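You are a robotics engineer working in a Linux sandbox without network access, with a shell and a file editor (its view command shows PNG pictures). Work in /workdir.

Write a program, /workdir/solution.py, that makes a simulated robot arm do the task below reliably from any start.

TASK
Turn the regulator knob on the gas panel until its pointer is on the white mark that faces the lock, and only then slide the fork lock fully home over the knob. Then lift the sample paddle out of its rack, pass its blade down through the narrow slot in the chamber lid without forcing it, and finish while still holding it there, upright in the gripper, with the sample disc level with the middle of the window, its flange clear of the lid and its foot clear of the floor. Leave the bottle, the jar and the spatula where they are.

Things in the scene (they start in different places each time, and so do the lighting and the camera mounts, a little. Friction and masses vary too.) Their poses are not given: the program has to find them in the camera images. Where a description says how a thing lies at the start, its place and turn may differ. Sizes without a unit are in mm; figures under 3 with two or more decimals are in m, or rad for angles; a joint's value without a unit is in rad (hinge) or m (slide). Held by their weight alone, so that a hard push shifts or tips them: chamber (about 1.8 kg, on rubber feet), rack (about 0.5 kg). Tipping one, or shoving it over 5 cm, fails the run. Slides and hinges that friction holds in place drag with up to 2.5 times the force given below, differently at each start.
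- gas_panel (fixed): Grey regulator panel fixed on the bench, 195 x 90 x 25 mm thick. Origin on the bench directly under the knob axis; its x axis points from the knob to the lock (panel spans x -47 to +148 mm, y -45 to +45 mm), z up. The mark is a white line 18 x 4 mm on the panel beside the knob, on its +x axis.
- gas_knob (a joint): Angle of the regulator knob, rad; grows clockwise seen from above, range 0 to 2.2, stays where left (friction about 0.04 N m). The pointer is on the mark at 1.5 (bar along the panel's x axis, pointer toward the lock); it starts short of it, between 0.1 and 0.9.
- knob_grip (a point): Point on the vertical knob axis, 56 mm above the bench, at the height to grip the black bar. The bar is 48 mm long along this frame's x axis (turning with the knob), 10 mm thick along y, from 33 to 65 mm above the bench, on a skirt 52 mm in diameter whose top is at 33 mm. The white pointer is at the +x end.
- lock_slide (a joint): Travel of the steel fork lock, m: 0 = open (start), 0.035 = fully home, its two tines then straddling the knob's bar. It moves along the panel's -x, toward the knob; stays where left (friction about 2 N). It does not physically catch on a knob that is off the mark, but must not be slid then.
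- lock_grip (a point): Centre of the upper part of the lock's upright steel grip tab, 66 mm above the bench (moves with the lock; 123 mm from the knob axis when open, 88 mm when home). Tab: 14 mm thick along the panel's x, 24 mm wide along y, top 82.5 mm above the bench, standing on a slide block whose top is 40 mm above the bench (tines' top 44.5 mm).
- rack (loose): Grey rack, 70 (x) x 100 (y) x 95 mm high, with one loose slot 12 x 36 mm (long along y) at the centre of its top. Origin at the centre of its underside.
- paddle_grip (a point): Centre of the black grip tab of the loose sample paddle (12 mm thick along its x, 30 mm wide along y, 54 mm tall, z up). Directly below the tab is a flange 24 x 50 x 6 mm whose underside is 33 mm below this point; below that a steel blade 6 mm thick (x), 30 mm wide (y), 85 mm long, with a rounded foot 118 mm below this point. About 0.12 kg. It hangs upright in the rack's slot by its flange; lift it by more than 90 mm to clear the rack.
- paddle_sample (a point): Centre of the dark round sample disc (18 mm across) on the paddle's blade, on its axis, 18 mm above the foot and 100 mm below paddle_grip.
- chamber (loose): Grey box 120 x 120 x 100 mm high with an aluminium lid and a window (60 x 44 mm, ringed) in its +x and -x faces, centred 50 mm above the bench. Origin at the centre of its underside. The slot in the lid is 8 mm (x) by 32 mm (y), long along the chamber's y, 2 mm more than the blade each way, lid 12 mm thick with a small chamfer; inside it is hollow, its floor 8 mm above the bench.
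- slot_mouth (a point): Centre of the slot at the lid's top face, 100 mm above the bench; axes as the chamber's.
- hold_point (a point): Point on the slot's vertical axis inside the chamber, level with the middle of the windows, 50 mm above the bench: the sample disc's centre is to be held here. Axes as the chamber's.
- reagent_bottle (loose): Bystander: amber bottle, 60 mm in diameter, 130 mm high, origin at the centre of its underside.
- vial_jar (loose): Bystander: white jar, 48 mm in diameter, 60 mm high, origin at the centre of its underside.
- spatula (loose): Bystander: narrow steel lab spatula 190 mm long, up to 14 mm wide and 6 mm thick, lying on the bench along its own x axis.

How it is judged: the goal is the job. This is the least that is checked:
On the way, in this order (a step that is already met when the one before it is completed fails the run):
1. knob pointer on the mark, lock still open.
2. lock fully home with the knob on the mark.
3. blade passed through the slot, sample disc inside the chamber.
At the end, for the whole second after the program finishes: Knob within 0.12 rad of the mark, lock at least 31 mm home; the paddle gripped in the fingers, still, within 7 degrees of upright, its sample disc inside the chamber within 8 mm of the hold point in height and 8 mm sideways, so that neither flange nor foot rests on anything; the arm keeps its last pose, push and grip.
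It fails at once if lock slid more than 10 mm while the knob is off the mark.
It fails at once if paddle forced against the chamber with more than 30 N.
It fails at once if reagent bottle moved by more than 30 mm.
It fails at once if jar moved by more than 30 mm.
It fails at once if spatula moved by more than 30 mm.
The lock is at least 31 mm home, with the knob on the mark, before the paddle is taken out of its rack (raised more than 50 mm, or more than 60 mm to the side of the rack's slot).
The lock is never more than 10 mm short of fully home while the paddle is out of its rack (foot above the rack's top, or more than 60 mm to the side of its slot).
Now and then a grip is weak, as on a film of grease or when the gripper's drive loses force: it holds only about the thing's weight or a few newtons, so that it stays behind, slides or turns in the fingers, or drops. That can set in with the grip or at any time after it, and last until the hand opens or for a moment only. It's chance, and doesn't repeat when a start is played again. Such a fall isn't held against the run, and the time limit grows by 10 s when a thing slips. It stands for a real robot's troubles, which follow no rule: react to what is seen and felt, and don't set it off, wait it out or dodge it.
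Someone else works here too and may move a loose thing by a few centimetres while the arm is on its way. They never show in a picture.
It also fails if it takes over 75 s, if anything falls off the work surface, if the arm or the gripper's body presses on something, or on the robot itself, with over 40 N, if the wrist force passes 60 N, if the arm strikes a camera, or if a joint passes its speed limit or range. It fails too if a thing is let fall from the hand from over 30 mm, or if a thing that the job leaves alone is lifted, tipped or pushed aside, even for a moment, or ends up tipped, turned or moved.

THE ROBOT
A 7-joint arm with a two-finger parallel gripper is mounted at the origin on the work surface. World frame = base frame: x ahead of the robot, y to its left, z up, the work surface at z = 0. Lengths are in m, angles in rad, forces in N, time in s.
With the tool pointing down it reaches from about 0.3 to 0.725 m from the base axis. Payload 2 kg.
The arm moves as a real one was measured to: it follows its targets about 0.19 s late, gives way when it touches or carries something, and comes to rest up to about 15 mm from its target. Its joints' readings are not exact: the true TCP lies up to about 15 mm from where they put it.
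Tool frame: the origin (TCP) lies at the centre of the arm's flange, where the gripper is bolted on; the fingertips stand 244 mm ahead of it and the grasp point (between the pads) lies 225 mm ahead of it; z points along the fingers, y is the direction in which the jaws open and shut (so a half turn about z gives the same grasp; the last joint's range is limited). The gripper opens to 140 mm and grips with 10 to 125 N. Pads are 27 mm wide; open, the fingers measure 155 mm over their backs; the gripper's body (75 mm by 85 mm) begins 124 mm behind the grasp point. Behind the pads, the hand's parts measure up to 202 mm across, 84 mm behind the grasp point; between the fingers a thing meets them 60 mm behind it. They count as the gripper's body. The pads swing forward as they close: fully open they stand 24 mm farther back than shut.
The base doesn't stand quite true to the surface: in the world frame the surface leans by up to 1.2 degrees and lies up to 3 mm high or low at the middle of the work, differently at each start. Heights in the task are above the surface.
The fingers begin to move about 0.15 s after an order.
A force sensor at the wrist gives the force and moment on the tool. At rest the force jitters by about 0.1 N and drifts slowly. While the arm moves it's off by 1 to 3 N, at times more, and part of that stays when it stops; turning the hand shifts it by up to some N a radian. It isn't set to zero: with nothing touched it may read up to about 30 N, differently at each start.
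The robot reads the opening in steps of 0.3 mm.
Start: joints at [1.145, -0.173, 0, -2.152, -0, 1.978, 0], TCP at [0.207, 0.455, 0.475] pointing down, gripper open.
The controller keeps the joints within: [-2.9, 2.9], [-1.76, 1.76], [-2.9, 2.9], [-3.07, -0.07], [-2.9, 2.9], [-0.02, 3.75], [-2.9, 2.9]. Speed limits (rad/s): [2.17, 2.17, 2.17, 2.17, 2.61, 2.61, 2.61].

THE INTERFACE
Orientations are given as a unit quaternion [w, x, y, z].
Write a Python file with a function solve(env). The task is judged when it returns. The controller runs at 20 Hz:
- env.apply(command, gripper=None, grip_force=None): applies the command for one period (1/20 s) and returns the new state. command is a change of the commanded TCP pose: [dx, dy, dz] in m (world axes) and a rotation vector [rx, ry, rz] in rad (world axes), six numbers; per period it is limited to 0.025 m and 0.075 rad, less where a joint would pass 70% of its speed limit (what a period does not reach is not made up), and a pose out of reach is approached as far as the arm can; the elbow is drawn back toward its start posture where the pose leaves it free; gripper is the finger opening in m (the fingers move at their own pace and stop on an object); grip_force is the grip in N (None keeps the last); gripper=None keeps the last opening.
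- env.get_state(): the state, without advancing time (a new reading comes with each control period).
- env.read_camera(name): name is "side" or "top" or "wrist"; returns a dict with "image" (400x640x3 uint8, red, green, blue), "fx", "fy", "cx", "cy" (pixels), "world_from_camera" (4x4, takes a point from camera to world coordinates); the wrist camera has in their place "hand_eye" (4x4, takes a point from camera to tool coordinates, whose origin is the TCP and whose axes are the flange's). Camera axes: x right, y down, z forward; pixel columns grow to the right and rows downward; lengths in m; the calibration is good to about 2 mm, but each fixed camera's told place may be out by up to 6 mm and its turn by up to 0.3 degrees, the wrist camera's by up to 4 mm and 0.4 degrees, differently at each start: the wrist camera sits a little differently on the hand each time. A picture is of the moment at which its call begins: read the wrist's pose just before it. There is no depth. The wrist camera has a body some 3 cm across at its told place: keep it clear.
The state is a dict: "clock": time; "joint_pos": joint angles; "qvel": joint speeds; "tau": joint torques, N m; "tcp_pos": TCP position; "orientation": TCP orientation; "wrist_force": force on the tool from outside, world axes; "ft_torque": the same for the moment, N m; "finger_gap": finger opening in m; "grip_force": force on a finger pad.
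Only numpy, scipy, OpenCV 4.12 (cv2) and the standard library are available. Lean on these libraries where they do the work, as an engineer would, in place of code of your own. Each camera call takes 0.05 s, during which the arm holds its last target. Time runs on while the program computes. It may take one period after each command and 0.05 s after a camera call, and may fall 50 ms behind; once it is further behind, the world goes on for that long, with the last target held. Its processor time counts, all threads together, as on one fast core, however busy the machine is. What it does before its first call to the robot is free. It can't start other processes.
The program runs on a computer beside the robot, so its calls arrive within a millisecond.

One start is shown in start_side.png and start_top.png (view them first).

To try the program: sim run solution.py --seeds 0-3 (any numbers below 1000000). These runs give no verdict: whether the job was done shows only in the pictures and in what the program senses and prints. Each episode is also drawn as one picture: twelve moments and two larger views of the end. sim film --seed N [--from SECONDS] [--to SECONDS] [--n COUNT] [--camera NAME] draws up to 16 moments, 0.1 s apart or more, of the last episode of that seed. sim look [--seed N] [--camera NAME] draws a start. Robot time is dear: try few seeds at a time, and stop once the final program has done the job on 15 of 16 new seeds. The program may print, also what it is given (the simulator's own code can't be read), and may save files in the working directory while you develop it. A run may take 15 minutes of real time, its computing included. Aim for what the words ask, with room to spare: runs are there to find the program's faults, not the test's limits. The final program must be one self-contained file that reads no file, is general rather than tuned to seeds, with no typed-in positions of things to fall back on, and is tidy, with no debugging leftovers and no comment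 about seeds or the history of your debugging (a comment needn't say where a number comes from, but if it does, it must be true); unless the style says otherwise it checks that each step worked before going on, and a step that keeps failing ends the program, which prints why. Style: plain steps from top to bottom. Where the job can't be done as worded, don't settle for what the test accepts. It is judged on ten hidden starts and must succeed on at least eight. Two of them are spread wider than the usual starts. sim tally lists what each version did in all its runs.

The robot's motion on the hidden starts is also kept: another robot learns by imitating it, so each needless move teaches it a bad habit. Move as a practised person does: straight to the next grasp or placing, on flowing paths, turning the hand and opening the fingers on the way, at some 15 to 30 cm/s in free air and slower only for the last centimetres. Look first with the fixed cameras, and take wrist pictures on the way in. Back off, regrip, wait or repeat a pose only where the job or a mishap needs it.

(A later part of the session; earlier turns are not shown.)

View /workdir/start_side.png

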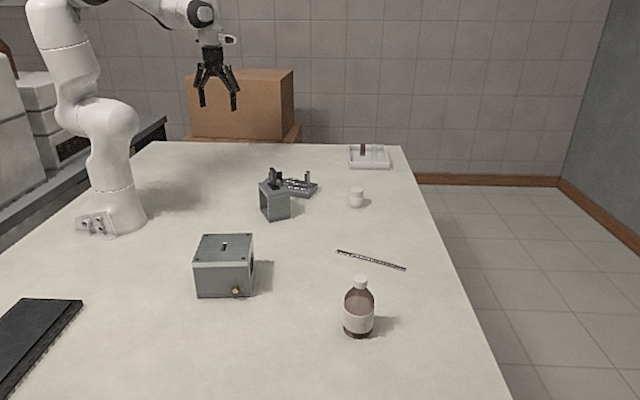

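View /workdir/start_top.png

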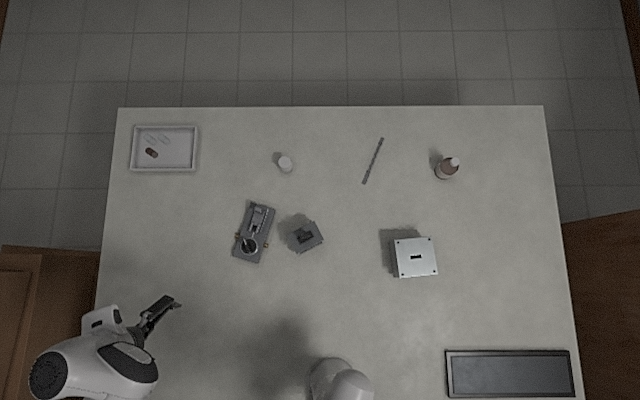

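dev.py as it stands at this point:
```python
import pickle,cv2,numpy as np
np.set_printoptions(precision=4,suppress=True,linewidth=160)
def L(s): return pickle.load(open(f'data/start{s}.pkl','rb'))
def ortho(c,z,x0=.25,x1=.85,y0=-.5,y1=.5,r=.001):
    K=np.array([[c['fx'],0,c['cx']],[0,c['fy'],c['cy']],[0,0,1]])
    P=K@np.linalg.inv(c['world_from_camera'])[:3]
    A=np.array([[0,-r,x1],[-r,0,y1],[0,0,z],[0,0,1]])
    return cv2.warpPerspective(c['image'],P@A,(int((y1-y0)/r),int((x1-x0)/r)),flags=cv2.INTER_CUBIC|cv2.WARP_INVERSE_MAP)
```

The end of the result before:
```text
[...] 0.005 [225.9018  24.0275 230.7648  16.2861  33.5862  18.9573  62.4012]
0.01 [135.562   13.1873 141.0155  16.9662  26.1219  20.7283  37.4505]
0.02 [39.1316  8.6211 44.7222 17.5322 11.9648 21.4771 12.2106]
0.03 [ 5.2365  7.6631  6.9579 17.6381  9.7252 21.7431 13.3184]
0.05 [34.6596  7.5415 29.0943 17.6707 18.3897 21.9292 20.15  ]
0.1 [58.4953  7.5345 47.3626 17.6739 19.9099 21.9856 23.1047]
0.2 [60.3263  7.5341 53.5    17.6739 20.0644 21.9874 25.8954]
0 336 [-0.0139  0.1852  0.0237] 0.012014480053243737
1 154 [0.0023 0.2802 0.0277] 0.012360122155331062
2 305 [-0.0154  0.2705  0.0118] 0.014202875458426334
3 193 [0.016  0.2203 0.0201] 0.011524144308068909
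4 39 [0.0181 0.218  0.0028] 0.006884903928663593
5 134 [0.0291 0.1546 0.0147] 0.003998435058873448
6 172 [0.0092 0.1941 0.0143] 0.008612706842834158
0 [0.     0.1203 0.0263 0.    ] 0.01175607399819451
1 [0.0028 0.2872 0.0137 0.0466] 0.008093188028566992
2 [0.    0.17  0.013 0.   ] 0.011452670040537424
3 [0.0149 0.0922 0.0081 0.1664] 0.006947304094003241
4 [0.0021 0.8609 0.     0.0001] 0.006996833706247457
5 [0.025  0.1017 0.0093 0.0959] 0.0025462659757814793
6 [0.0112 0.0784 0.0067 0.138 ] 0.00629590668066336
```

```bash
cd /workdir; cat > vis.py <<'E'
from collections import deque

import cv2
import numpy as np
from scipy.optimize import least_squares
from scipy.spatial.transform import Rotation

cv2.setNumThreads(1)
MM = 0.001


class StepFailed(Exception):
    """A step could not be completed; the message says why."""


# ---------------------------------------------------------------- poses (4x4)

def pose(x=0.0, y=0.0, z=0.0, yaw=0.0):
    c, s = np.cos(yaw), np.sin(yaw)
    return np.array([[c, -s, 0, x], [s, c, 0, y], [0, 0, 1, z], [0, 0, 0, 1.0]])


def yaw_of(T):
    return np.arctan2(T[1, 0], T[0, 0])


def wrap(angle, period=2 * np.pi):
    return (angle + period / 2) % period - period / 2


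def transform(T, points):
    return points @ T[:3, :3].T + T[:3, 3]


def nudged(T, step):
    """T shifted by step[:3] and turned about its origin by step[3:], in its parent's axes."""
    out = T.copy()
    out[:3, :3] = cv2.Rodrigues(np.array(step[3:], float))[0] @ T[:3, :3]
    out[:3, 3] += step[:3]
    return out


def step_between(A, B):
    """The step that nudges A onto B."""
    turn = Rotation.from_matrix(B[:3, :3] @ A[:3, :3].T).as_rotvec()
    return np.r_[B[:3, 3] - A[:3, 3], turn]


# ---------------------------------------------------------------- edge models
# A model is an array of edge points. Each has a place, a direction along the edge, a
# direction out of the shape, the shade of the inside against the outside, and the normals
# of the faces that meet there: it is on the outline when just one of them faces the camera.
# Shapes are given in mm.

EDGE = np.dtype([("at", float, 3), ("along", float, 3), ("out", float, 3),
                 ("faces", float, (2, 3)), ("shade", float)])
DARK, LIGHT, EITHER = 1, -1, 0
AXES = np.eye(3)
FLAT = (AXES[2], -AXES[2])


def spread(low, high, spacing):
    count = max(2, round((high - low) / spacing))
    return low + (high - low) * (np.arange(count) + 0.5) / count


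def box(x, y, z, shade, spacing):
    spans, points = (x, y, z), []
    for i, j, k in ((0, 1, 2), (1, 2, 0), (2, 0, 1)):
        for side_j, side_k in np.ndindex(2, 2):
            faces = AXES[j] * (2 * side_j - 1), AXES[k] * (2 * side_k - 1)
            corner = AXES[j] * spans[j][side_j] + AXES[k] * spans[k][side_k]
            points += [((corner + AXES[i] * s) * MM, AXES[i], sum(faces), faces, shade)
                       for s in spread(*spans[i], spacing)]
    return np.array(points, EDGE)


def rectangle(x, y, z, shade, spacing):
    spans = (x, y)
    return np.array([((AXES[i] * s + AXES[1 - i] * spans[1 - i][side] + AXES[2] * z) * MM,
                      AXES[i], AXES[1 - i] * (2 * side - 1), FLAT, shade)
                     for i, side in np.ndindex(2, 2) for s in spread(*spans[i], spacing)], EDGE)


def circle(centre, radius, shade, count):
    rays = [pose(yaw=2 * np.pi * i / count)[:3] for i in range(count)]
    return np.array([((centre + radius * ray[:, 0]) * MM, ray[:, 1], ray[:, 0], FLAT, shade)
                     for ray in rays], EDGE)


def sight_crosses(eye, points, boxes):
    """For each point, whether the line from the eye through it meets one of the boxes (mm)."""
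    boxes = np.reshape(boxes, (-1, 1, 3, 2)) * MM
    reach = (boxes - eye[:, None]) / (points - eye + 1e-12)[:, :, None]
    return (reach.min(3).max(2) < reach.max(3).min(2)).any(0)


def fingertip_reach(gap):
    """How far (mm) the fingertips stand ahead of the TCP at an opening (mm)."""
    return np.interp(gap, [0, 25, 50, 80, 110, 140], [244, 243.8, 242, 237.5, 230, 220])


def finger_boxes(gap):
    """Boxes (mm, tool frame) around the parts of the hand that hide things from the wrist camera."""
    tip, half = fingertip_reach(gap), gap / 2
    side = [((-15, 15), (half - 1, half + 9), (tip - 70, tip + 1)),
            ((-16, 16), (half - 2, half + 17), (tip - 95, tip - 58)),
            ((-19, 19), (half - 12, half + 50), (tip - 115, tip - 92)),
            ((-21, 21), (0, half + 60), (90, tip - 112))]
    return side + [(x, (-y[1], -y[0]), z) for x, y, z in side]


#MODELS
PANEL = np.r_[box((-47, 148), (-45, 45), (0, 24.5), DARK, 8),
              circle((0, 0, 33), 26, DARK, 24)]
RACK = box((-35, 35), (-50, 50), (0, 95), DARK, 7)
CHAMBER = np.concatenate([rectangle((-60, 60), (-60, 60), 100, EITHER, 10)]+[circle((x,y,101),4,DARK,12) for x in (-50,50) for y in (-50,50)])
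#END


# ---------------------------------------------------------------- pictures

class View:
    """One picture, with the camera's pose and, for the wrist camera, the hand that blocks it."""

    def __init__(self, shot, camera, tool=None, gap=None):
        grey = cv2.cvtColor(shot["image"], cv2.COLOR_RGB2GRAY).astype(np.float32)
        self.shade = cv2.GaussianBlur(np.sqrt(grey / np.median(grey[::4, ::4])), (0, 0), 0.7)
        self.K = np.array([[shot["fx"], 0, shot["cx"]], [0, shot["fy"], shot["cy"]], [0, 0, 1]])
        self.P = self.K @ np.linalg.inv(camera)[:3]
        self.eye, self.tool, self.gap = np.array(camera)[:3, 3], tool, gap

    def project(self, T, points):
        rays = transform(self.P @ T, points)
        return rays[:, :2] / np.maximum(rays[:, 2:], 1e-3)

    def outline(self, model, T, solids=()):
        """The points of a model at T that should show as edges in this picture."""
        eye = transform(np.linalg.inv(T), self.eye)
        facing = np.einsum("nfk,nk->nf", model["faces"], eye - model["at"]) > 0
        model = model[facing[:, 0] != facing[:, 1]]
        pixels = self.project(T, model["at"])
        shown = np.all((pixels > 4) & (pixels < np.array(self.shade.shape[::-1]) - 5), axis=1)
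        shown &= ~sight_crosses(eye, model["at"], solids)
        if self.tool is not None:
            to_tool = np.linalg.inv(self.tool)
            shown &= ~sight_crosses(transform(to_tool, self.eye), transform(to_tool @ T, model["at"]),
                                    finger_boxes(self.gap / MM))
        return model[shown]

    def contrast(self, edges, T, offsets):
        """Pixels, outward normals, and the contrast of the expected sign at offsets along them."""
        pixels = self.project(T, edges["at"])
        along = self.project(T, edges["at"] + MM * edges["along"]) - pixels
        along /= np.linalg.norm(along, axis=1, keepdims=True) + 1e-12
        normals = along[:, ::-1] * [1, -1]
        out = self.project(T, edges["at"] + MM * edges["out"]) - pixels
        normals *= np.sign(np.sum(normals * out, axis=1, keepdims=True))

        def sample(across, aside):
            at = (pixels + aside * along)[:, None] + (offsets + across)[:, None] * normals[:, None]
            return cv2.remap(self.shade, at.astype(np.float32), None, cv2.INTER_LINEAR,
                             borderMode=cv2.BORDER_REPLICATE)

        rise = np.mean([sample(0.8, aside) - sample(-0.8, aside) for aside in (-1, 0, 1)], axis=0)
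        shade = edges["shade"][:, None]
        return pixels, normals, np.where(shade == EITHER, abs(rise), shade * rise)

    def support(self, model, T, solids=()):
        """How much of the model's visible outline is there in the picture, from 0 to 1."""
        edges = self.outline(model, T, solids)
        if len(edges) < 10:
            return 0.0
        contrast = self.contrast(edges, T, np.array([-0.5, 0, 0.5]))[2].max(1).clip(0)
        return float(np.mean(contrast ** 2 / (contrast ** 2 + 0.03 ** 2)))

    def fit(self, model, T, freedom, solids=(), reaches=(5, 2.5)):
        """T refined so that the outline lies on the picture's edges.

        freedom is how far each of the six coordinates is expected to be off; reaches are the
        distances (pixels) within which edges are looked for, round by round.
        """
        freedom, x = np.array(freedom), np.zeros(6)
        for reach in reaches:
            current = nudged(T, x * freedom)
            edges = self.outline(model, current, solids)
            if len(edges) < 10:
                break
            offsets = np.arange(-reach, reach + 0.1, 0.25)
            pixels, normals, contrast = self.contrast(edges, current, offsets)
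            contrast = cv2.GaussianBlur(contrast, (7, 1), 1.5)
            best = contrast.argmax(1)
            weight = np.clip(contrast.max(1) / 0.05, 0, 1) * (best > 0) * (best < len(offsets) - 1)
            found = pixels + offsets[best, None] * normals

            def misfit(x):
                across = np.sum((self.project(nudged(T, x * freedom), edges["at"]) - found) * normals, 1)
                return np.r_[weight * across / (1 + (4 * across / reach) ** 2) ** 0.4, x]

            x = least_squares(misfit, x, method="lm", xtol=1e-3, ftol=1e-3, max_nfev=70).x
        return nudged(T, x * freedom)

    def search(self, model, centre, span, yaws, cell, avoid=()):
        """The upright pose within span (x, y) of centre whose outline matches the picture best.

        The picture is rectified onto the plane of each level edge, so that trying all places
        at once is a sum of shifted maps of edge direction.
        """
        model = model[model["faces"][:, :, 2].max(1) > 0]
        margin = int(np.linalg.norm(model["at"][:, :2], axis=1).max() / cell) + 2
        nx, ny = (2 * round(s / cell) + 1 for s in span)
        corner = centre[:2] - cell * np.array([nx // 2, ny // 2])
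        levels = np.round(model["at"][:, 2], 3)
        slopes, maps = {}, {}
        for level in set(levels):
            plane = np.array([[cell, 0, corner[0] - margin * cell], [0, cell, corner[1] - margin * cell],
                              [0, 0, centre[2] + level], [0, 0, 1]])
            flat = cv2.warpPerspective(self.shade, self.P @ plane, (nx + 2 * margin, ny + 2 * margin),
                                       flags=cv2.INTER_LINEAR | cv2.WARP_INVERSE_MAP, borderValue=np.nan)
            gx, gy = (np.nan_to_num(cv2.Sobel(flat, -1, i, 1 - i, scale=0.25)) for i in (1, 0))
            size = cv2.magnitude(gx, gy) + 1e-6
            slopes[level] = gx / size, gy / size, size ** 2 / (size ** 2 + 0.04 ** 2)

        def response(level, sector, shade):
            if (level, sector, shade) not in maps:
                ux, uy, strength = slopes[level]
                angle = sector * np.pi / 12
                agree = cv2.addWeighted(ux, np.cos(angle), uy, np.sin(angle), 0)
                agree = agree * agree * agree * strength
                maps[level, sector, shade] = abs(agree) if shade == EITHER else shade * agree
            return maps[level, sector, shade]

        barred = np.zeros((ny, nx), np.float32)
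        for place, radius in avoid:
            cv2.circle(barred, np.rint((place[:2] - corner) / cell).astype(int), round(radius / cell), -1e3, -1)
        best_score, best = -np.inf, None
        for yaw in yaws:
            turn = pose(yaw=yaw)
            cells = np.rint(transform(turn, model["at"])[:, :2] / cell).astype(int) + margin
            out = transform(turn, model["out"])
            sectors = np.rint(np.arctan2(out[:, 1], out[:, 0]) * 12 / np.pi) % 24
            total = barred.copy()
            for (i, j), *key in zip(cells.tolist(), levels.tolist(), sectors.tolist(), model["shade"].tolist()):
                total += response(*key)[j:j + ny, i:i + nx]
            _, score, _, peak = cv2.minMaxLoc(total)
            if score > best_score:
                best_score, best = score, pose(*(corner + cell * np.array(peak)), centre[2], yaw)
        return best, best_score / len(model)
E
cat >> dev.py <<'E'
from scipy.spatial.transform import Rotation as Ro
def toolT(s):
    T=np.eye(4);T[:3,:3]=Ro.from_quat(s['orientation'],scalar_first=True).as_matrix();T[:3,3]=s['tcp_pos'];return T
def big(im,f=2): return cv2.resize((255*(im[...,::-1]/255.)**.7).astype(np.uint8),None,fx=f,fy=f,interpolation=cv2.INTER_CUBIC)
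def draw(im,v,m,T,f=2,col=(0,0,255),solids=()):
    for p in v.project(T,v.outline(m,T,solids)['at']): cv2.circle(im,np.rint(((p+.5)*f-.5)*16).astype(int),16,col,-1,cv2.LINE_AA,4)
def rect(img,v,T,z,x,y,r=.00025):
    A=T@np.array([[r,0,x[0]/1e3],[0,r,y[0]/1e3],[0,0,z/1e3],[0,0,1]])
    o=cv2.warpPerspective(big(img,1),v.P@A,(int((x[1]-x[0])/1e3/r),int((y[1]-y[0])/1e3/r)),flags=cv2.INTER_CUBIC|cv2.WARP_INVERSE_MAP)
    for a in range(x[0],x[1],10):
        for b in range(y[0],y[1],10): cv2.circle(o,(round((a-x[0])/1e3/r),round((b-y[0])/1e3/r)),2 if a%50==0 and b%50==0 else 1,(0,0,255),-1)
    return o
def grid(ims,n):
    ims=list(ims)+[ims[0]*0]*(-len(ims)%n);return np.vstack([np.hstack(ims[i:i+n]) for i in range(0,len(ims),n)])
E
cat > t1.py <<'E'
from dev import *
from vis import *
import time
PADS=np.r_[box((-13.5,13.5),(70,77),(170,220),DARK,2.5),box((-13.5,13.5),(-77,-70),(170,220),DARK,2.5)]
PADS=PADS[PADS['at'][:,2]>.171]
X=[]
for s in range(24):
    w=L(s)['wrist'];v=View(w,w['hand_eye']);T=v.fit(PADS,pose(),[.003]*3+[.004]*3,reaches=(14,6,2.5));x=step_between(pose(z=.22),T@pose(z=.22))*1000;X.append(x);print(s,x.round(1),v.support(PADS,T))
    if s==0: HE=np.linalg.inv(T)@w['hand_eye'];im=big(w['image']);draw(im,v,PADS,T)
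print(np.mean(X,0),np.std(X,0))
log,pics=pickle.load(open('data/p1.pkl','rb'));out={}
for i,m,T0 in [(k,PANEL,pose(.359,.319,0,.17)) for k in range(5)]+[(k,RACK,pose(.54,.127,0,.05)) for k in range(4,9)]+[(k,CHAMBER,pose(.432,-.136,0,.19)) for k in (9,10,12,16,19)]:
    s,w=pics[i];v=View(w,toolT(s)@HE,toolT(s),s['finger_gap']);t=time.process_time()
    T,sc=v.search(m,T0[:3,3],(.05,.05),yaw_of(T0)+np.arange(-3,4)*.06,.002);t1=time.process_time();T=v.fit(m,T,[.02]*3+[.02,.02,.2]);
    print(i,round(sc,2),(step_between(pose(yaw=yaw_of(T)),T)*1000).round(1),round(yaw_of(T),3),round(v.support(m,T),2),'%.3f %.3f'%(t1-t,time.process_time()-t1));out[i,id(m)]=w['image'],v,T
R=[rect(*out[i,id(PANEL)],z,(-50,150),(-50,50)) for i,z in [(3,25),(3,44.5),(1,65),(2,26),(3,40),(3,82.5)]]+[rect(*out[i,id(CHAMBER)],100,(-100,100),(-40,60)) for i in (10,19)]
cv2.imwrite('a.png',grid(R,2));cv2.imwrite('b.png',im[400:])
E
python3 t1.py
```

View /workdir/a.png

View /workdir/b.png

```text
0 [ 3.3 -1.3 -3.4 -1.8  0.9 -2.4] 0.7438787982110732
1 [ 2.7  2.4 -2.9 -1.3  1.1 -0.6] 0.7706745820321513
2 [ 4.  -1.1 -1.9  3.1  0.3  4.6] 0.7857339849262744
3 [ 0.9 -0.4 -4.1 -0.3  0.5 -0.1] 0.7906467662148954
4 [ 0.4 -0.4  0.4  0.2  0.4  1.3] 0.7154297481011743
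5 [-1.8 -1.4 -1.   2.2 -0.9  3.1] 0.7615959071005399
6 [ 1.6 -1.4 -5.3  0.4  0.6  1.3] 0.7181289024944854
7 [ 1.2  0.5 -3.6 -0.4  0.9 -1. ] 0.7990028711088568
8 [ 1.9  1.4 -4.5  1.9  1.1  3.7] 0.5714344322382087
9 [ 0.8 -2.1 -3.4  1.3 -0.9  0.8] 0.7590113931303956
10 [ 3.2  2.3 -0.3 -2.2  0.4 -1.4] 0.7836912701671892
11 [ 4.4 -1.8 -1.4  3.7  1.4  5. ] 0.6953627201399144
12 [ 0.3  0.2 -5.   1.7 -0.2  4.5] 0.7295818338074505
13 [ 1.  -2.6 -4.3  2.7 -0.7  3.3] 0.7499593675914122
14 [ 2.8 -1.1 -2.9  0.5 -0.7  1.6] 0.7398707394464874
15 [ 0.9  3.3 -5.  -1.   1.1  0.4] 0.79410134729011
16 [ 3.4  0.1 -4.5  2.2  0.7  3.1] 0.7459912401115177
17 [-1.   0.1 -5.2  2.8 -0.5  4.5] 0.7550701225910518
18 [ 3.8 -0.9 -5.1  2.5  1.3  5.5] 0.7177788570234603
19 [ 2.1  1.7 -2.6  1.8 -0.6  6.1] 0.7208736827212957
20 [ 1.3 -0.3 -3.8  0.9  0.8  0.9] 0.7273970395227309
21 [-0.3 -0.8 -3.8  1.3 -0.5  1.5] 0.8026273308467574
22 [ 2.1 -1.1 -1.1  0.5 -0.6  0. ] 0.7751884038294526
23 [ 2.3 -0.9 -6.   2.2  1.2  3. ] 0.7856991979020761
[ 1.7164 -0.2325 -3.3637  1.0294  0.2951  2.0306] [1.5509 1.4823 1.6773 1.5698 0.7796 2.2978]
0 0.37 [370.3 318.1   2.5  -6.5  -5.4  -0. ] 0.109 0.53 0.008 0.006
1 0.37 [369.9 306.2  -5.1  -1.4  -0.4  -0. ] 0.225 0.49 0.005 0.006
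2 0.34 [368.  318.8   3.4  -8.5  -3.6  -0. ] 0.213 0.72 0.005 0.006
3 0.33 [368.9 316.6   4.    0.6 -16.1  -0. ] 0.117 0.52 0.005 0.007
4 0.43 [372.  314.9   1.1  -8.3 -10.5  -0. ] 0.166 0.57 0.005 0.009
4 0.61 [551.2 122.8   6.4  12.4 -16.2   0.1] 0.064 0.87 0.001 0.006
5 0.63 [550.  118.7   4.5  -8.7 -17.2  -0.1] 0.061 0.67 0.001 0.007
6 0.45 [551.   98.5  -0.4  13.8  -0.7   0. ] 0.07 0.41 0.001 0.005
7 0.46 [547.4 122.1   3.2  11.   -2.7   0. ] 0.061 0.45 0.001 0.006
8 0.42 [548.8 119.    6.4  -3.2   0.8   0. ] 0.064 0.52 0.001 0.005
9 0.74 [ 438.4 -146.6    1.4    4.2   -6.8    0. ] 0.199 0.94 0.003 0.006
10 0.66 [ 437.9 -145.8    1.9    2.9   -5.5    0. ] 0.2 0.94 0.003 0.007
12 0.7 [ 437.7 -145.9    2.     1.9   -3.8    0. ] 0.201 0.94 0.003 0.007
16 0.7 [ 439.3 -144.8    0.5   11.2  -18.2    0.1] 0.201 0.94 0.003 0.006
19 0.59 [ 436.8 -145.5   -2.5  -12.1   -1.1    0. ] 0.206 0.93 0.003 0.007
```

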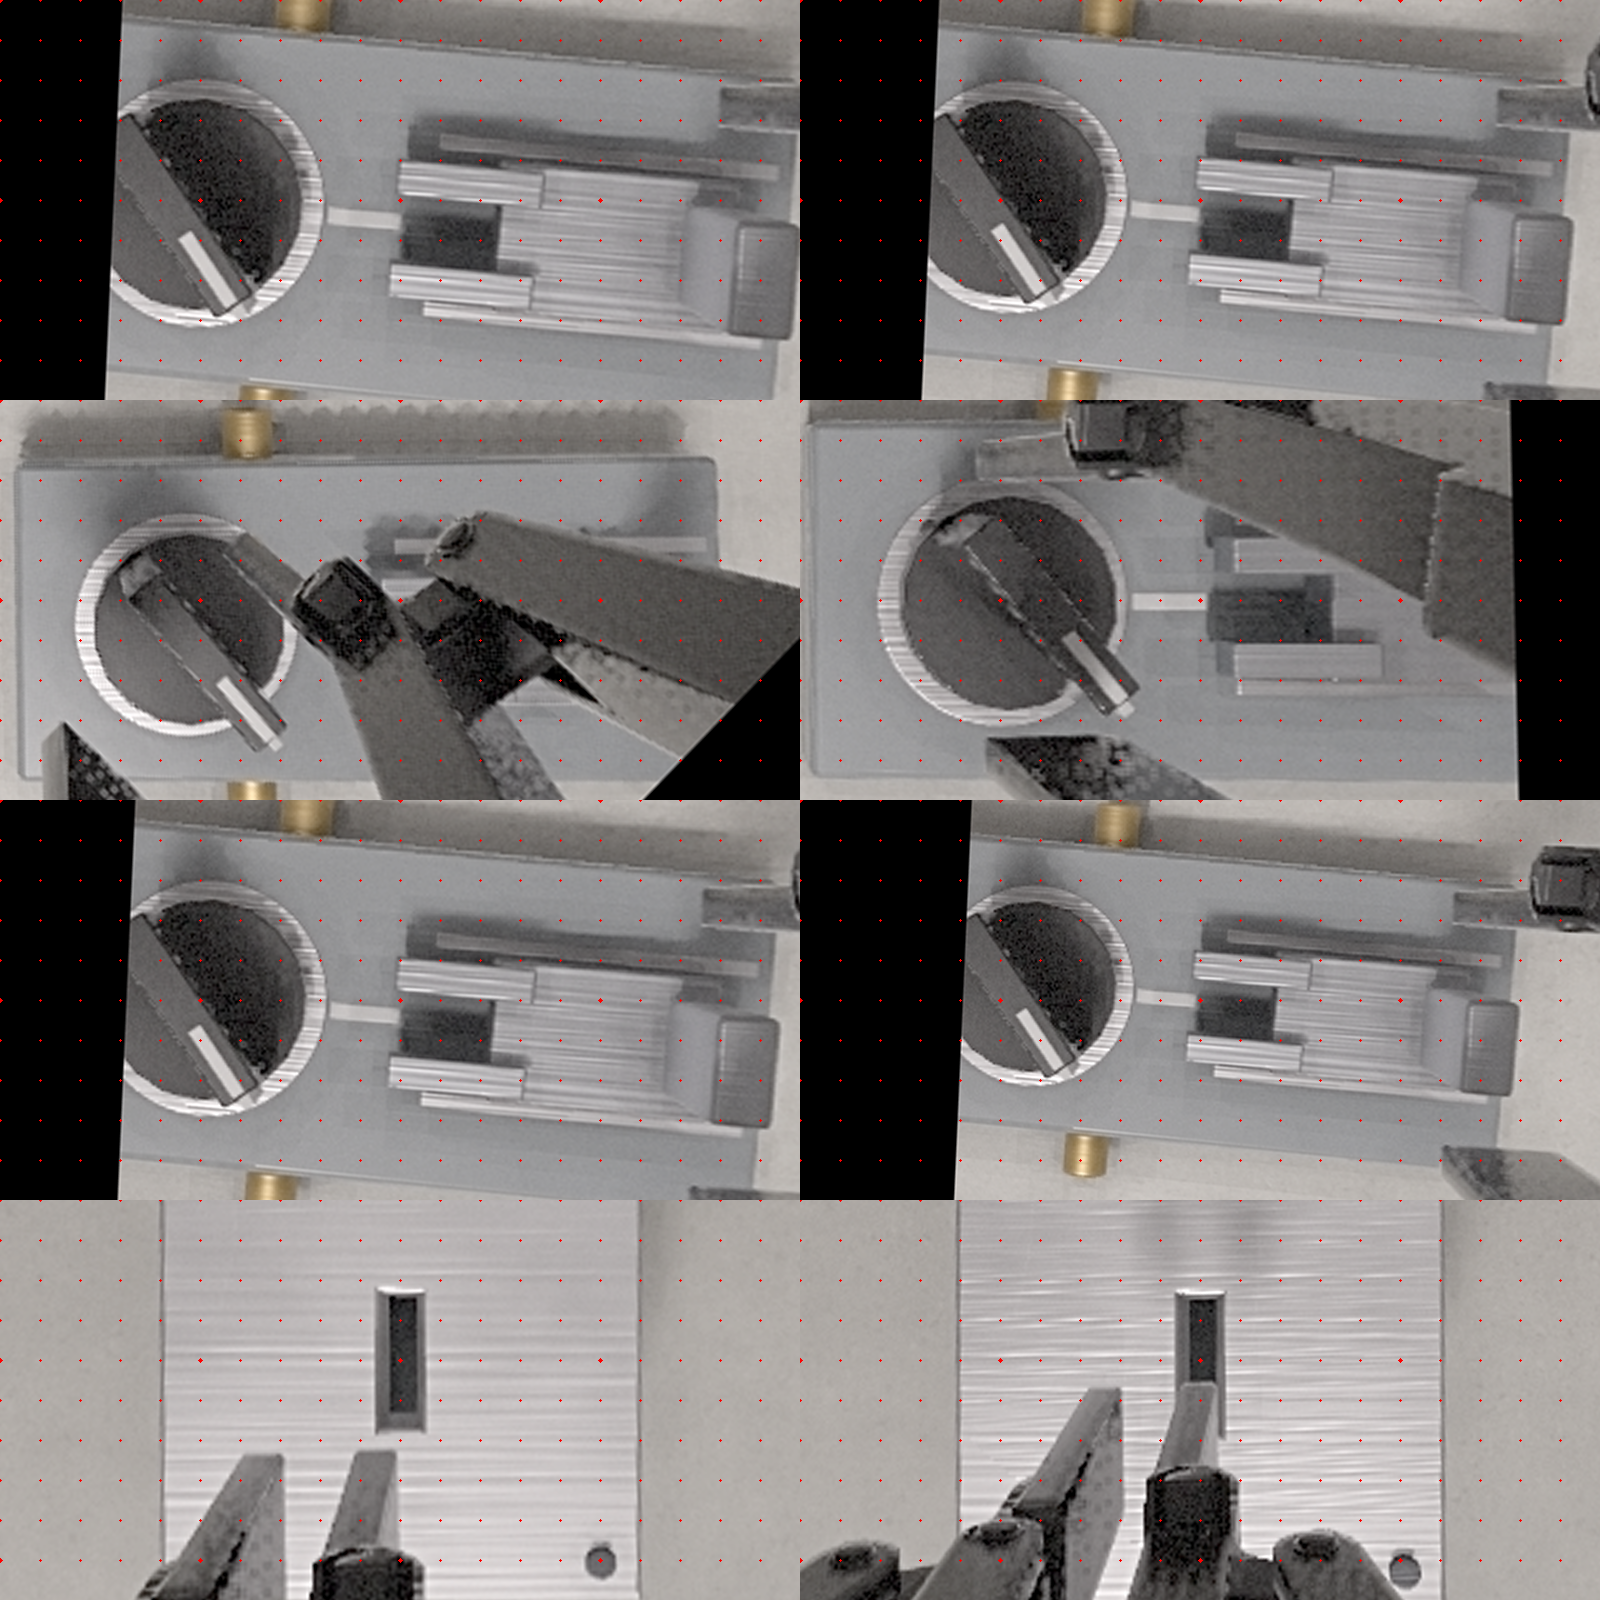

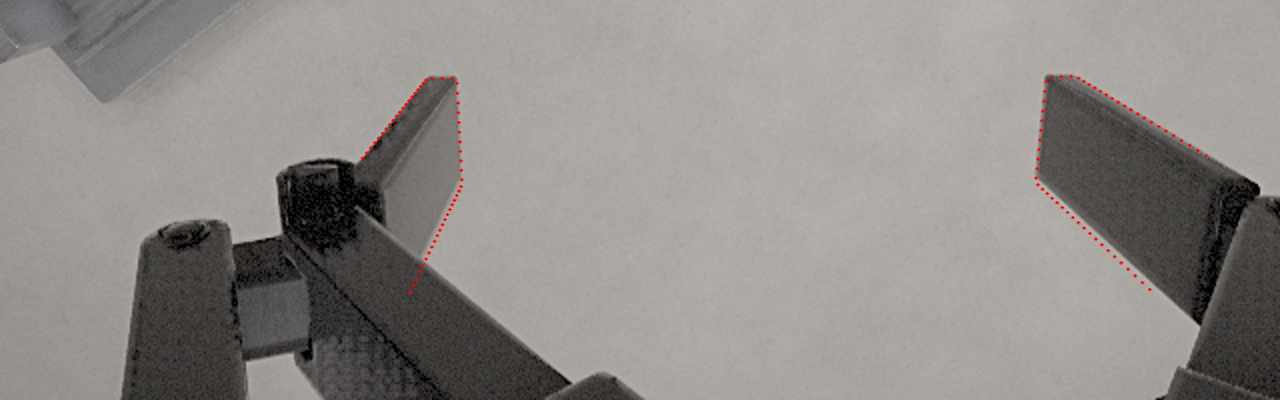

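```bash
cd /workdir; python3 - <<'E'
s=open('vis.py').read()
s=s.replace('''        self.eye, self.tool, self.gap = np.array(camera)[:3, 3], tool, gap
''','''        self.eye, self.tool = np.array(camera)[:3, 3], tool
        self.clear = np.zeros(grey.shape, np.uint8)
        self.clear[4:-4, 4:-4] = 1
        for spans in () if tool is None else finger_boxes(gap / MM):
            corners = self.project(tool, np.array(list(product(*spans))) * MM)
            cv2.fillConvexPoly(self.clear, cv2.convexHull(np.rint(corners).astype(np.int32)), 0)
''')
s=s.replace("from collections import deque\n","from collections import deque\nfrom itertools import product\n")
a=s.index('        pixels = self.project(T, model["at"])\n        shown');b=s.index('    def contrast')
s=s[:a]+'''        u, v = self.project(T, model["at"]).clip(0, np.array(self.clear.shape[::-1]) - 1).astype(int).T
        return model[(self.clear[v, u] > 0) & ~sight_crosses(eye, model["at"], solids)]

'''+s[b:]
s=s.replace('''model = model[model["faces"][:, :, 2].max(1) > 0]
''','''model = model[model["along"][:, 2] == 0]
        blur = 0.4 * cell * self.K[0, 0] / np.linalg.norm(self.eye - centre - model["at"].mean(0))
        picture = np.where(self.clear, cv2.GaussianBlur(self.shade, (0, 0), blur), np.float32(np.nan))
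''').replace("cv2.warpPerspective(self.shade,","cv2.warpPerspective(picture,").replace("else shade * agree","else (shade * agree).clip(-0.2)")
s=s.replace("circle((0, 0, 33), 26, DARK, 24)]","circle((0, 0, 33), 26, DARK, 24), circle((0, 0, 27), 31, LIGHT, 16), rectangle((33,48),(-2,2),25.3,LIGHT,4)]").replace("DARK, 8),","DARK, 12),")
open('vis.py','w').write(s)
s=open('t1.py').read().replace(";print(s,x.round(1),v.support(PADS,T))","").replace("[.02]*3+[.02,.02,.2])","[.02]*3+[.02,.02,.2],reaches=(7,4,2))");open('t1.py','w').write(s)
E
python3 t1.py
cat > t2.py <<'E'
from dev import *
from vis import *
PADS=np.r_[box((-13.5,13.5),(70,77),(170,220),DARK,2.5),box((-13.5,13.5),(-77,-70),(170,220),DARK,2.5)]
PADS=PADS[PADS['at'][:,2]>.171]
R=[]
for s in range(24):
    w=L(s)['wrist'];v=View(w,w['hand_eye']);T=v.fit(PADS,pose(),[.003]*3+[.004]*3,reaches=(14,6,2.5))
    e=v.outline(PADS,T);o=np.arange(-4,4.1,.125);p,n,c=v.contrast(e,T,o);R.append(o[cv2.GaussianBlur(c,(15,1),3).argmax(1)])
for a,m,sd in zip(e['at'],np.median(R,0),np.std(R,0)):print((a*1000).round(1),m,sd.round(2),end=' | ')
E
python3 t2.py
```

View /workdir/a.png

```text
[ 1.7164 -0.2325 -3.3637  1.0294  0.2951  2.0306] [1.5509 1.4823 1.6773 1.5698 0.7796 2.2978]
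0 0.3 [372.5 304.9  -3.8   3.4   0.7   0. ] 0.213 0.43 0.023 0.009
1 0.27 [370.  306.1  -5.2  -0.5   0.5   0. ] 0.225 0.37 0.014 0.007
2 0.28 [367.9 319.1   3.7  -4.3  -4.1  -0. ] 0.219 0.77 0.015 0.007
3 0.28 [387.1 308.4  -0.5  -0.6   0.8   0. ] 0.217 0.35 0.014 0.009
4 0.35 [372.3 315.8   1.    3.4 -16.4  -0. ] 0.208 0.75 0.014 0.007
4 0.48 [551.1 122.9   6.7  12.1 -16.7   0.1] 0.064 0.87 0.003 0.008
5 0.45 [549.3 116.6  12.8 -13.  -38.7  -0.3] 0.061 0.71 0.003 0.011
6 0.34 [549.1 120.2   3.9  -5.6 -15.3  -0. ] 0.062 0.63 0.003 0.010
7 0.31 [519.9 158.    0.4   0.    0.   -0. ] 0.081 0.36 0.003 0.008
8 0.27 [534.2 123.3  -8.5   2.9  -1.1   0. ] 0.067 0.23 0.003 0.009
9 0.66 [ 438.2 -146.8    1.7    2.3   -4.8    0. ] 0.199 0.94 0.004 0.008
10 0.66 [ 437.8 -145.9    2.     1.5   -3.7    0. ] 0.201 0.94 0.004 0.008
12 0.64 [ 437.6 -146.1    2.    -0.2   -2.5   -0. ] 0.201 0.93 0.004 0.007
16 0.65 [ 437.7 -146.     2.3    0.5   -3.4   -0. ] 0.201 0.93 0.004 0.008
19 0.45 [ 436.7 -145.    -2.6   -7.6   -0.1    0. ] 0.205 0.93 0.004 0.008
[-12.3  70.  220. ] 0.0 0.3 | [ -9.8  70.  220. ] -0.125 0.22 | [ -7.4  70.  220. ] 0.0 0.22 | [ -4.9  70.  220. ] 0.0 0.24 | [ -2.5  70.  220. ] 0.0 0.33 | [  0.  70. 220.] 0.0 0.33 | [  2.5  70.  220. ] 0.0 0.33 | [  4.9  70.  220. ] 0.0 0.37 | [  7.4  70.  220. ] 0.0 0.42 | [  9.8  70.  220. ] 0.125 0.42 | [ 12.3  70.  220. ] -0.25 0.34 | [-13.5  71.2 220. ] 0.5 0.22 | [-13.5  73.5 220. ] 0.4375 0.24 | [-13.5  75.8 220. ] 0.4375 0.92 | [-13.5  77.  171.2] -0.125 0.65 | [-13.5  77.  173.8] -0.125 0.62 | [-13.5  77.  176.2] 0.0 0.8 | [-13.5  77.  178.8] 0.0 0.8 | [-13.5  77.  181.2] 0.0 0.8 | [-13.5  77.  183.8] 0.0 0.8 | [-13.5  77.  186.2] 0.0 0.13 | [-13.5  77.  188.8] -0.125 0.79 | [-13.5  77.  191.2] 0.0 0.79 | [-13.5  77.  193.8] -0.125 0.79 | [-13.5  77.  196.2] -0.125 0.79 | [-13.5  77.  198.8] -0.125 0.79 | [-13.5  77.  201.2] 0.0 0.79 | [-13.5  77.  203.8] -0.0625 0.79 | [-13.5  77.  206.3] -0.125 0.79 | [-13.5  77.  208.8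] -0.125 0.79 | [-13.5  77.  211.2] -0.125 0.79 | [-13.5  77.  213.8] -0.125 0.83 | [-13.5  77.  216.2] -0.125 0.83 | [-13.5  77.  218.8] -0.125 0.84 | [ 13.5  70.  171.2] -0.5625 2.62 | [ 13.5  70.  173.8] -0.5 2.76 | [ 13.5  70.  176.2] -0.3125 2.66 | [ 13.5  70.  178.8] 2.125 2.61 | [ 13.5  70.  181.2] 0.6875 2.31 | [ 13.5  70.  183.8] -1.75 0.78 | [ 13.5  70.  186.2] -1.75 0.56 | [ 13.5  70.  188.8] -1.875 0.56 | [ 13.5  70.  191.2] -1.75 0.59 | [ 13.5  70.  193.8] -1.625 0.59 | [ 13.5  70.  196.2] -1.75 0.5 | [ 13.5  70.  198.8] -1.625 0.51 | [ 13.5  70.  201.2] -1.625 0.53 | [ 13.5  70.  203.8] -1.625 0.52 | [ 13.5  70.  206.3] -1.5625 0.5 | [ 13.5  70.  208.8] -1.625 0.48 | [ 13.5  70.  211.2] -1.625 0.46 | [ 13.5  70.  213.8] -1.625 0.45 | [ 13.5  70.  216.2] -1.5 0.47 | [ 13.5  70.  218.8] -1.5 0.48 | [-12.3 -70.  220. ] 0.0625 0.17 | [ -9.8 -70.  220. ] -0.125 0.11 | [ -7.4 -70.  220. ] -0.125 0.1 | [ -4.9 -70.  220. ] -0.125 0.08 | [ -2.5 -70.  220. ] -0.125 0.1 | [  0. -70. 220.] -0.125 0.09 | [  2.5 -70.  220. ] -0.125 0.1 | [  4.9 -70.  220. ] -0.125 0.11 | [  7.4 -70.  220. ] -0.125 0.11 | [  9.8 -70.  220. ] -0.125 0.11 | [ 12.3 -70.  220. ] -1.3125 0.53 | [-13.5 -75.8 220. ] 0.5625 0.28 | [-13.5 -73.5 220. ] 0.625 0.34 | [-13.5 -71.2 220. ] 0.625 0.33 | [-13.5 -77.  171.2] 0.0625 0.42 | [-13.5 -77.  173.8] 0.0 0.37 | [-13.5 -77.  176.2] 0.0 0.3 | [-13.5 -77.  178.8] 0.0625 0.25 | [-13.5 -77.  181.2] 0.0 0.18 | [-13.5 -77.  183.8] 0.0 0.15 | [-13.5 -77.  186.2] 0.0 0.21 | [-13.5 -77.  188.8] 0.0 0.15 | [-13.5 -77.  191.2] 0.0 0.16 | [-13.5 -77.  193.8] -0.0625 0.17 | [-13.5 -77.  196.2] 0.0 0.16 | [-13.5 -77.  198.8] -0.0625 0.12 | [-13.5 -77.  201.2] -0.125 0.19 | [-13.5 -77.  203.8] -0.125 0.11 | [-13.5 -77.  206.3] -0.125 0.18 | [-13.5 -77.  208.8] -0.125 0.11 | [-13.5 -77.  211.2] -0.125 0.17 | [-13.5 -77.  213.8] -0.125 0.12 | [-13.5 -77.  216.2] -0.1875 0.14 | [-13.5 -77.  218.8] -0.25 0.16 | [ 13.5 -70.  171.2] -3.25 0.42 | [ 13.5 -70.  173.8]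 -3.125 0.44 | [ 13.5 -70.  176.2] -3.125 0.45 | [ 13.5 -70.  178.8] -3.0625 0.46 | [ 13.5 -70.  181.2] -3.0 0.48 | [ 13.5 -70.  183.8] -2.875 0.51 | [ 13.5 -70.  186.2] -2.875 0.51 | [ 13.5 -70.  188.8] -2.875 0.52 | [ 13.5 -70.  191.2] -2.8125 0.53 | [ 13.5 -70.  193.8] -2.8125 0.54 | [ 13.5 -70.  196.2] -2.75 0.56 | [ 13.5 -70.  198.8] -2.75 0.54 | [ 13.5 -70.  201.2] -2.625 0.49 | [ 13.5 -70.  203.8] -2.6875 0.5 | [ 13.5 -70.  206.3] -2.625 0.43 | [ 13.5 -70.  208.8] -2.5625 0.47 | [ 13.5 -70.  211.2] -2.5625 0.42 | [ 13.5 -70.  213.8] -2.5 0.38 | [ 13.5 -70.  216.2] -2.5 0.4 | [ 13.5 -70.  218.8] -2.5 0.37 |
```

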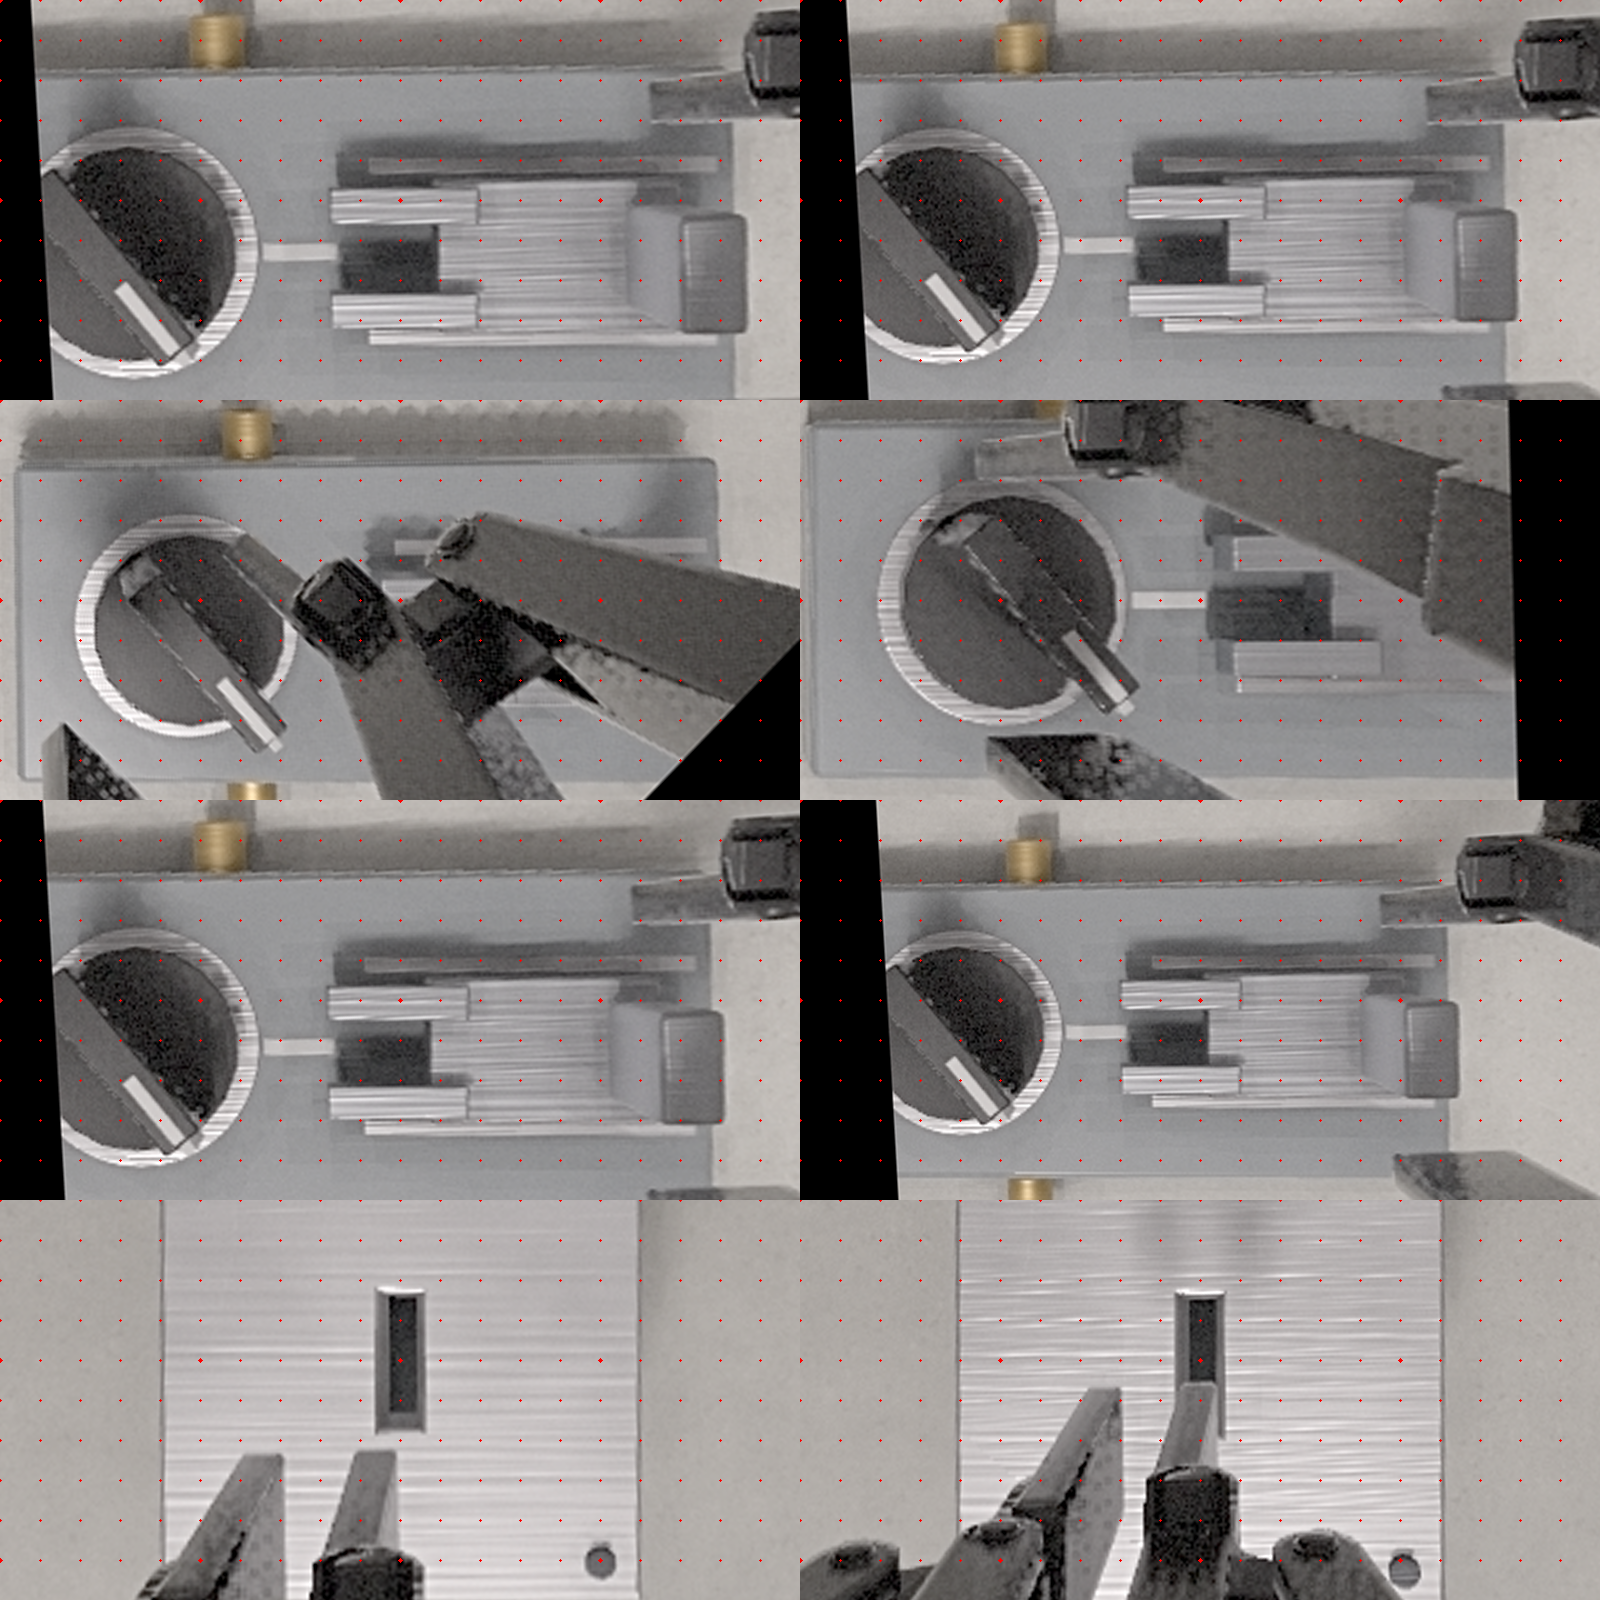

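```bash
cd /workdir; sed 's/        barred = np.zeros/        self.dbg=slopes\n        barred = np.zeros/' vis.py > vis_d.py; python3 - <<'E'
from dev import *
from vis_d import *
log,pics=pickle.load(open('data/p1.pkl','rb'));O=[]
HE=pose(-.0033,.0013,.0034)@L(0)['wrist']['hand_eye']
for i,m,c,lv in [(3,PANEL,(.369,.317,0),.025),(7,RACK,(.549,.12,0),.095)]:
    s,w=pics[i];v=View(w,toolT(s)@HE,toolT(s),s['finger_gap'])
    print(v.search(m,np.array(c),(.004,.004),[.21,.06],.002));print(v.search(m,np.array(c),(.05,.05),[.21,.06],.002))
    ux,uy,st=v.dbg[lv];O.append(cv2.resize((np.dstack([ux*st,uy*st,st*0])*127+128).astype(np.uint8),(800,800),interpolation=0))
cv2.imwrite('a.png',np.hstack(O))
E
```

View /workdir/a.png

```text
(array([[ 0.9982, -0.06  ,  0.    ,  0.369 ],
       [ 0.06  ,  0.9982,  0.    ,  0.317 ],
       [ 0.    ,  0.    ,  1.    ,  0.    ],
       [ 0.    ,  0.    ,  0.    ,  1.    ]]), 0.2591917708113387)
(array([[ 0.978 , -0.2085,  0.    ,  0.387 ],
       [ 0.2085,  0.978 ,  0.    ,  0.307 ],
       [ 0.    ,  0.    ,  1.    ,  0.    ],
       [ 0.    ,  0.    ,  0.    ,  1.    ]]), 0.2848087774740683)
(array([[ 0.9982, -0.06  ,  0.    ,  0.547 ],
       [ 0.06  ,  0.9982,  0.    ,  0.122 ],
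       [ 0.    ,  0.    ,  1.    ,  0.    ],
       [ 0.    ,  0.    ,  0.    ,  1.    ]]), 0.25286775827407837)
(array([[ 0.9982, -0.06  ,  0.    ,  0.529 ],
       [ 0.06  ,  0.9982,  0.    ,  0.124 ],
       [ 0.    ,  0.    ,  1.    ,  0.    ],
       [ 0.    ,  0.    ,  0.    ,  1.    ]]), 0.31092339754104614)
```

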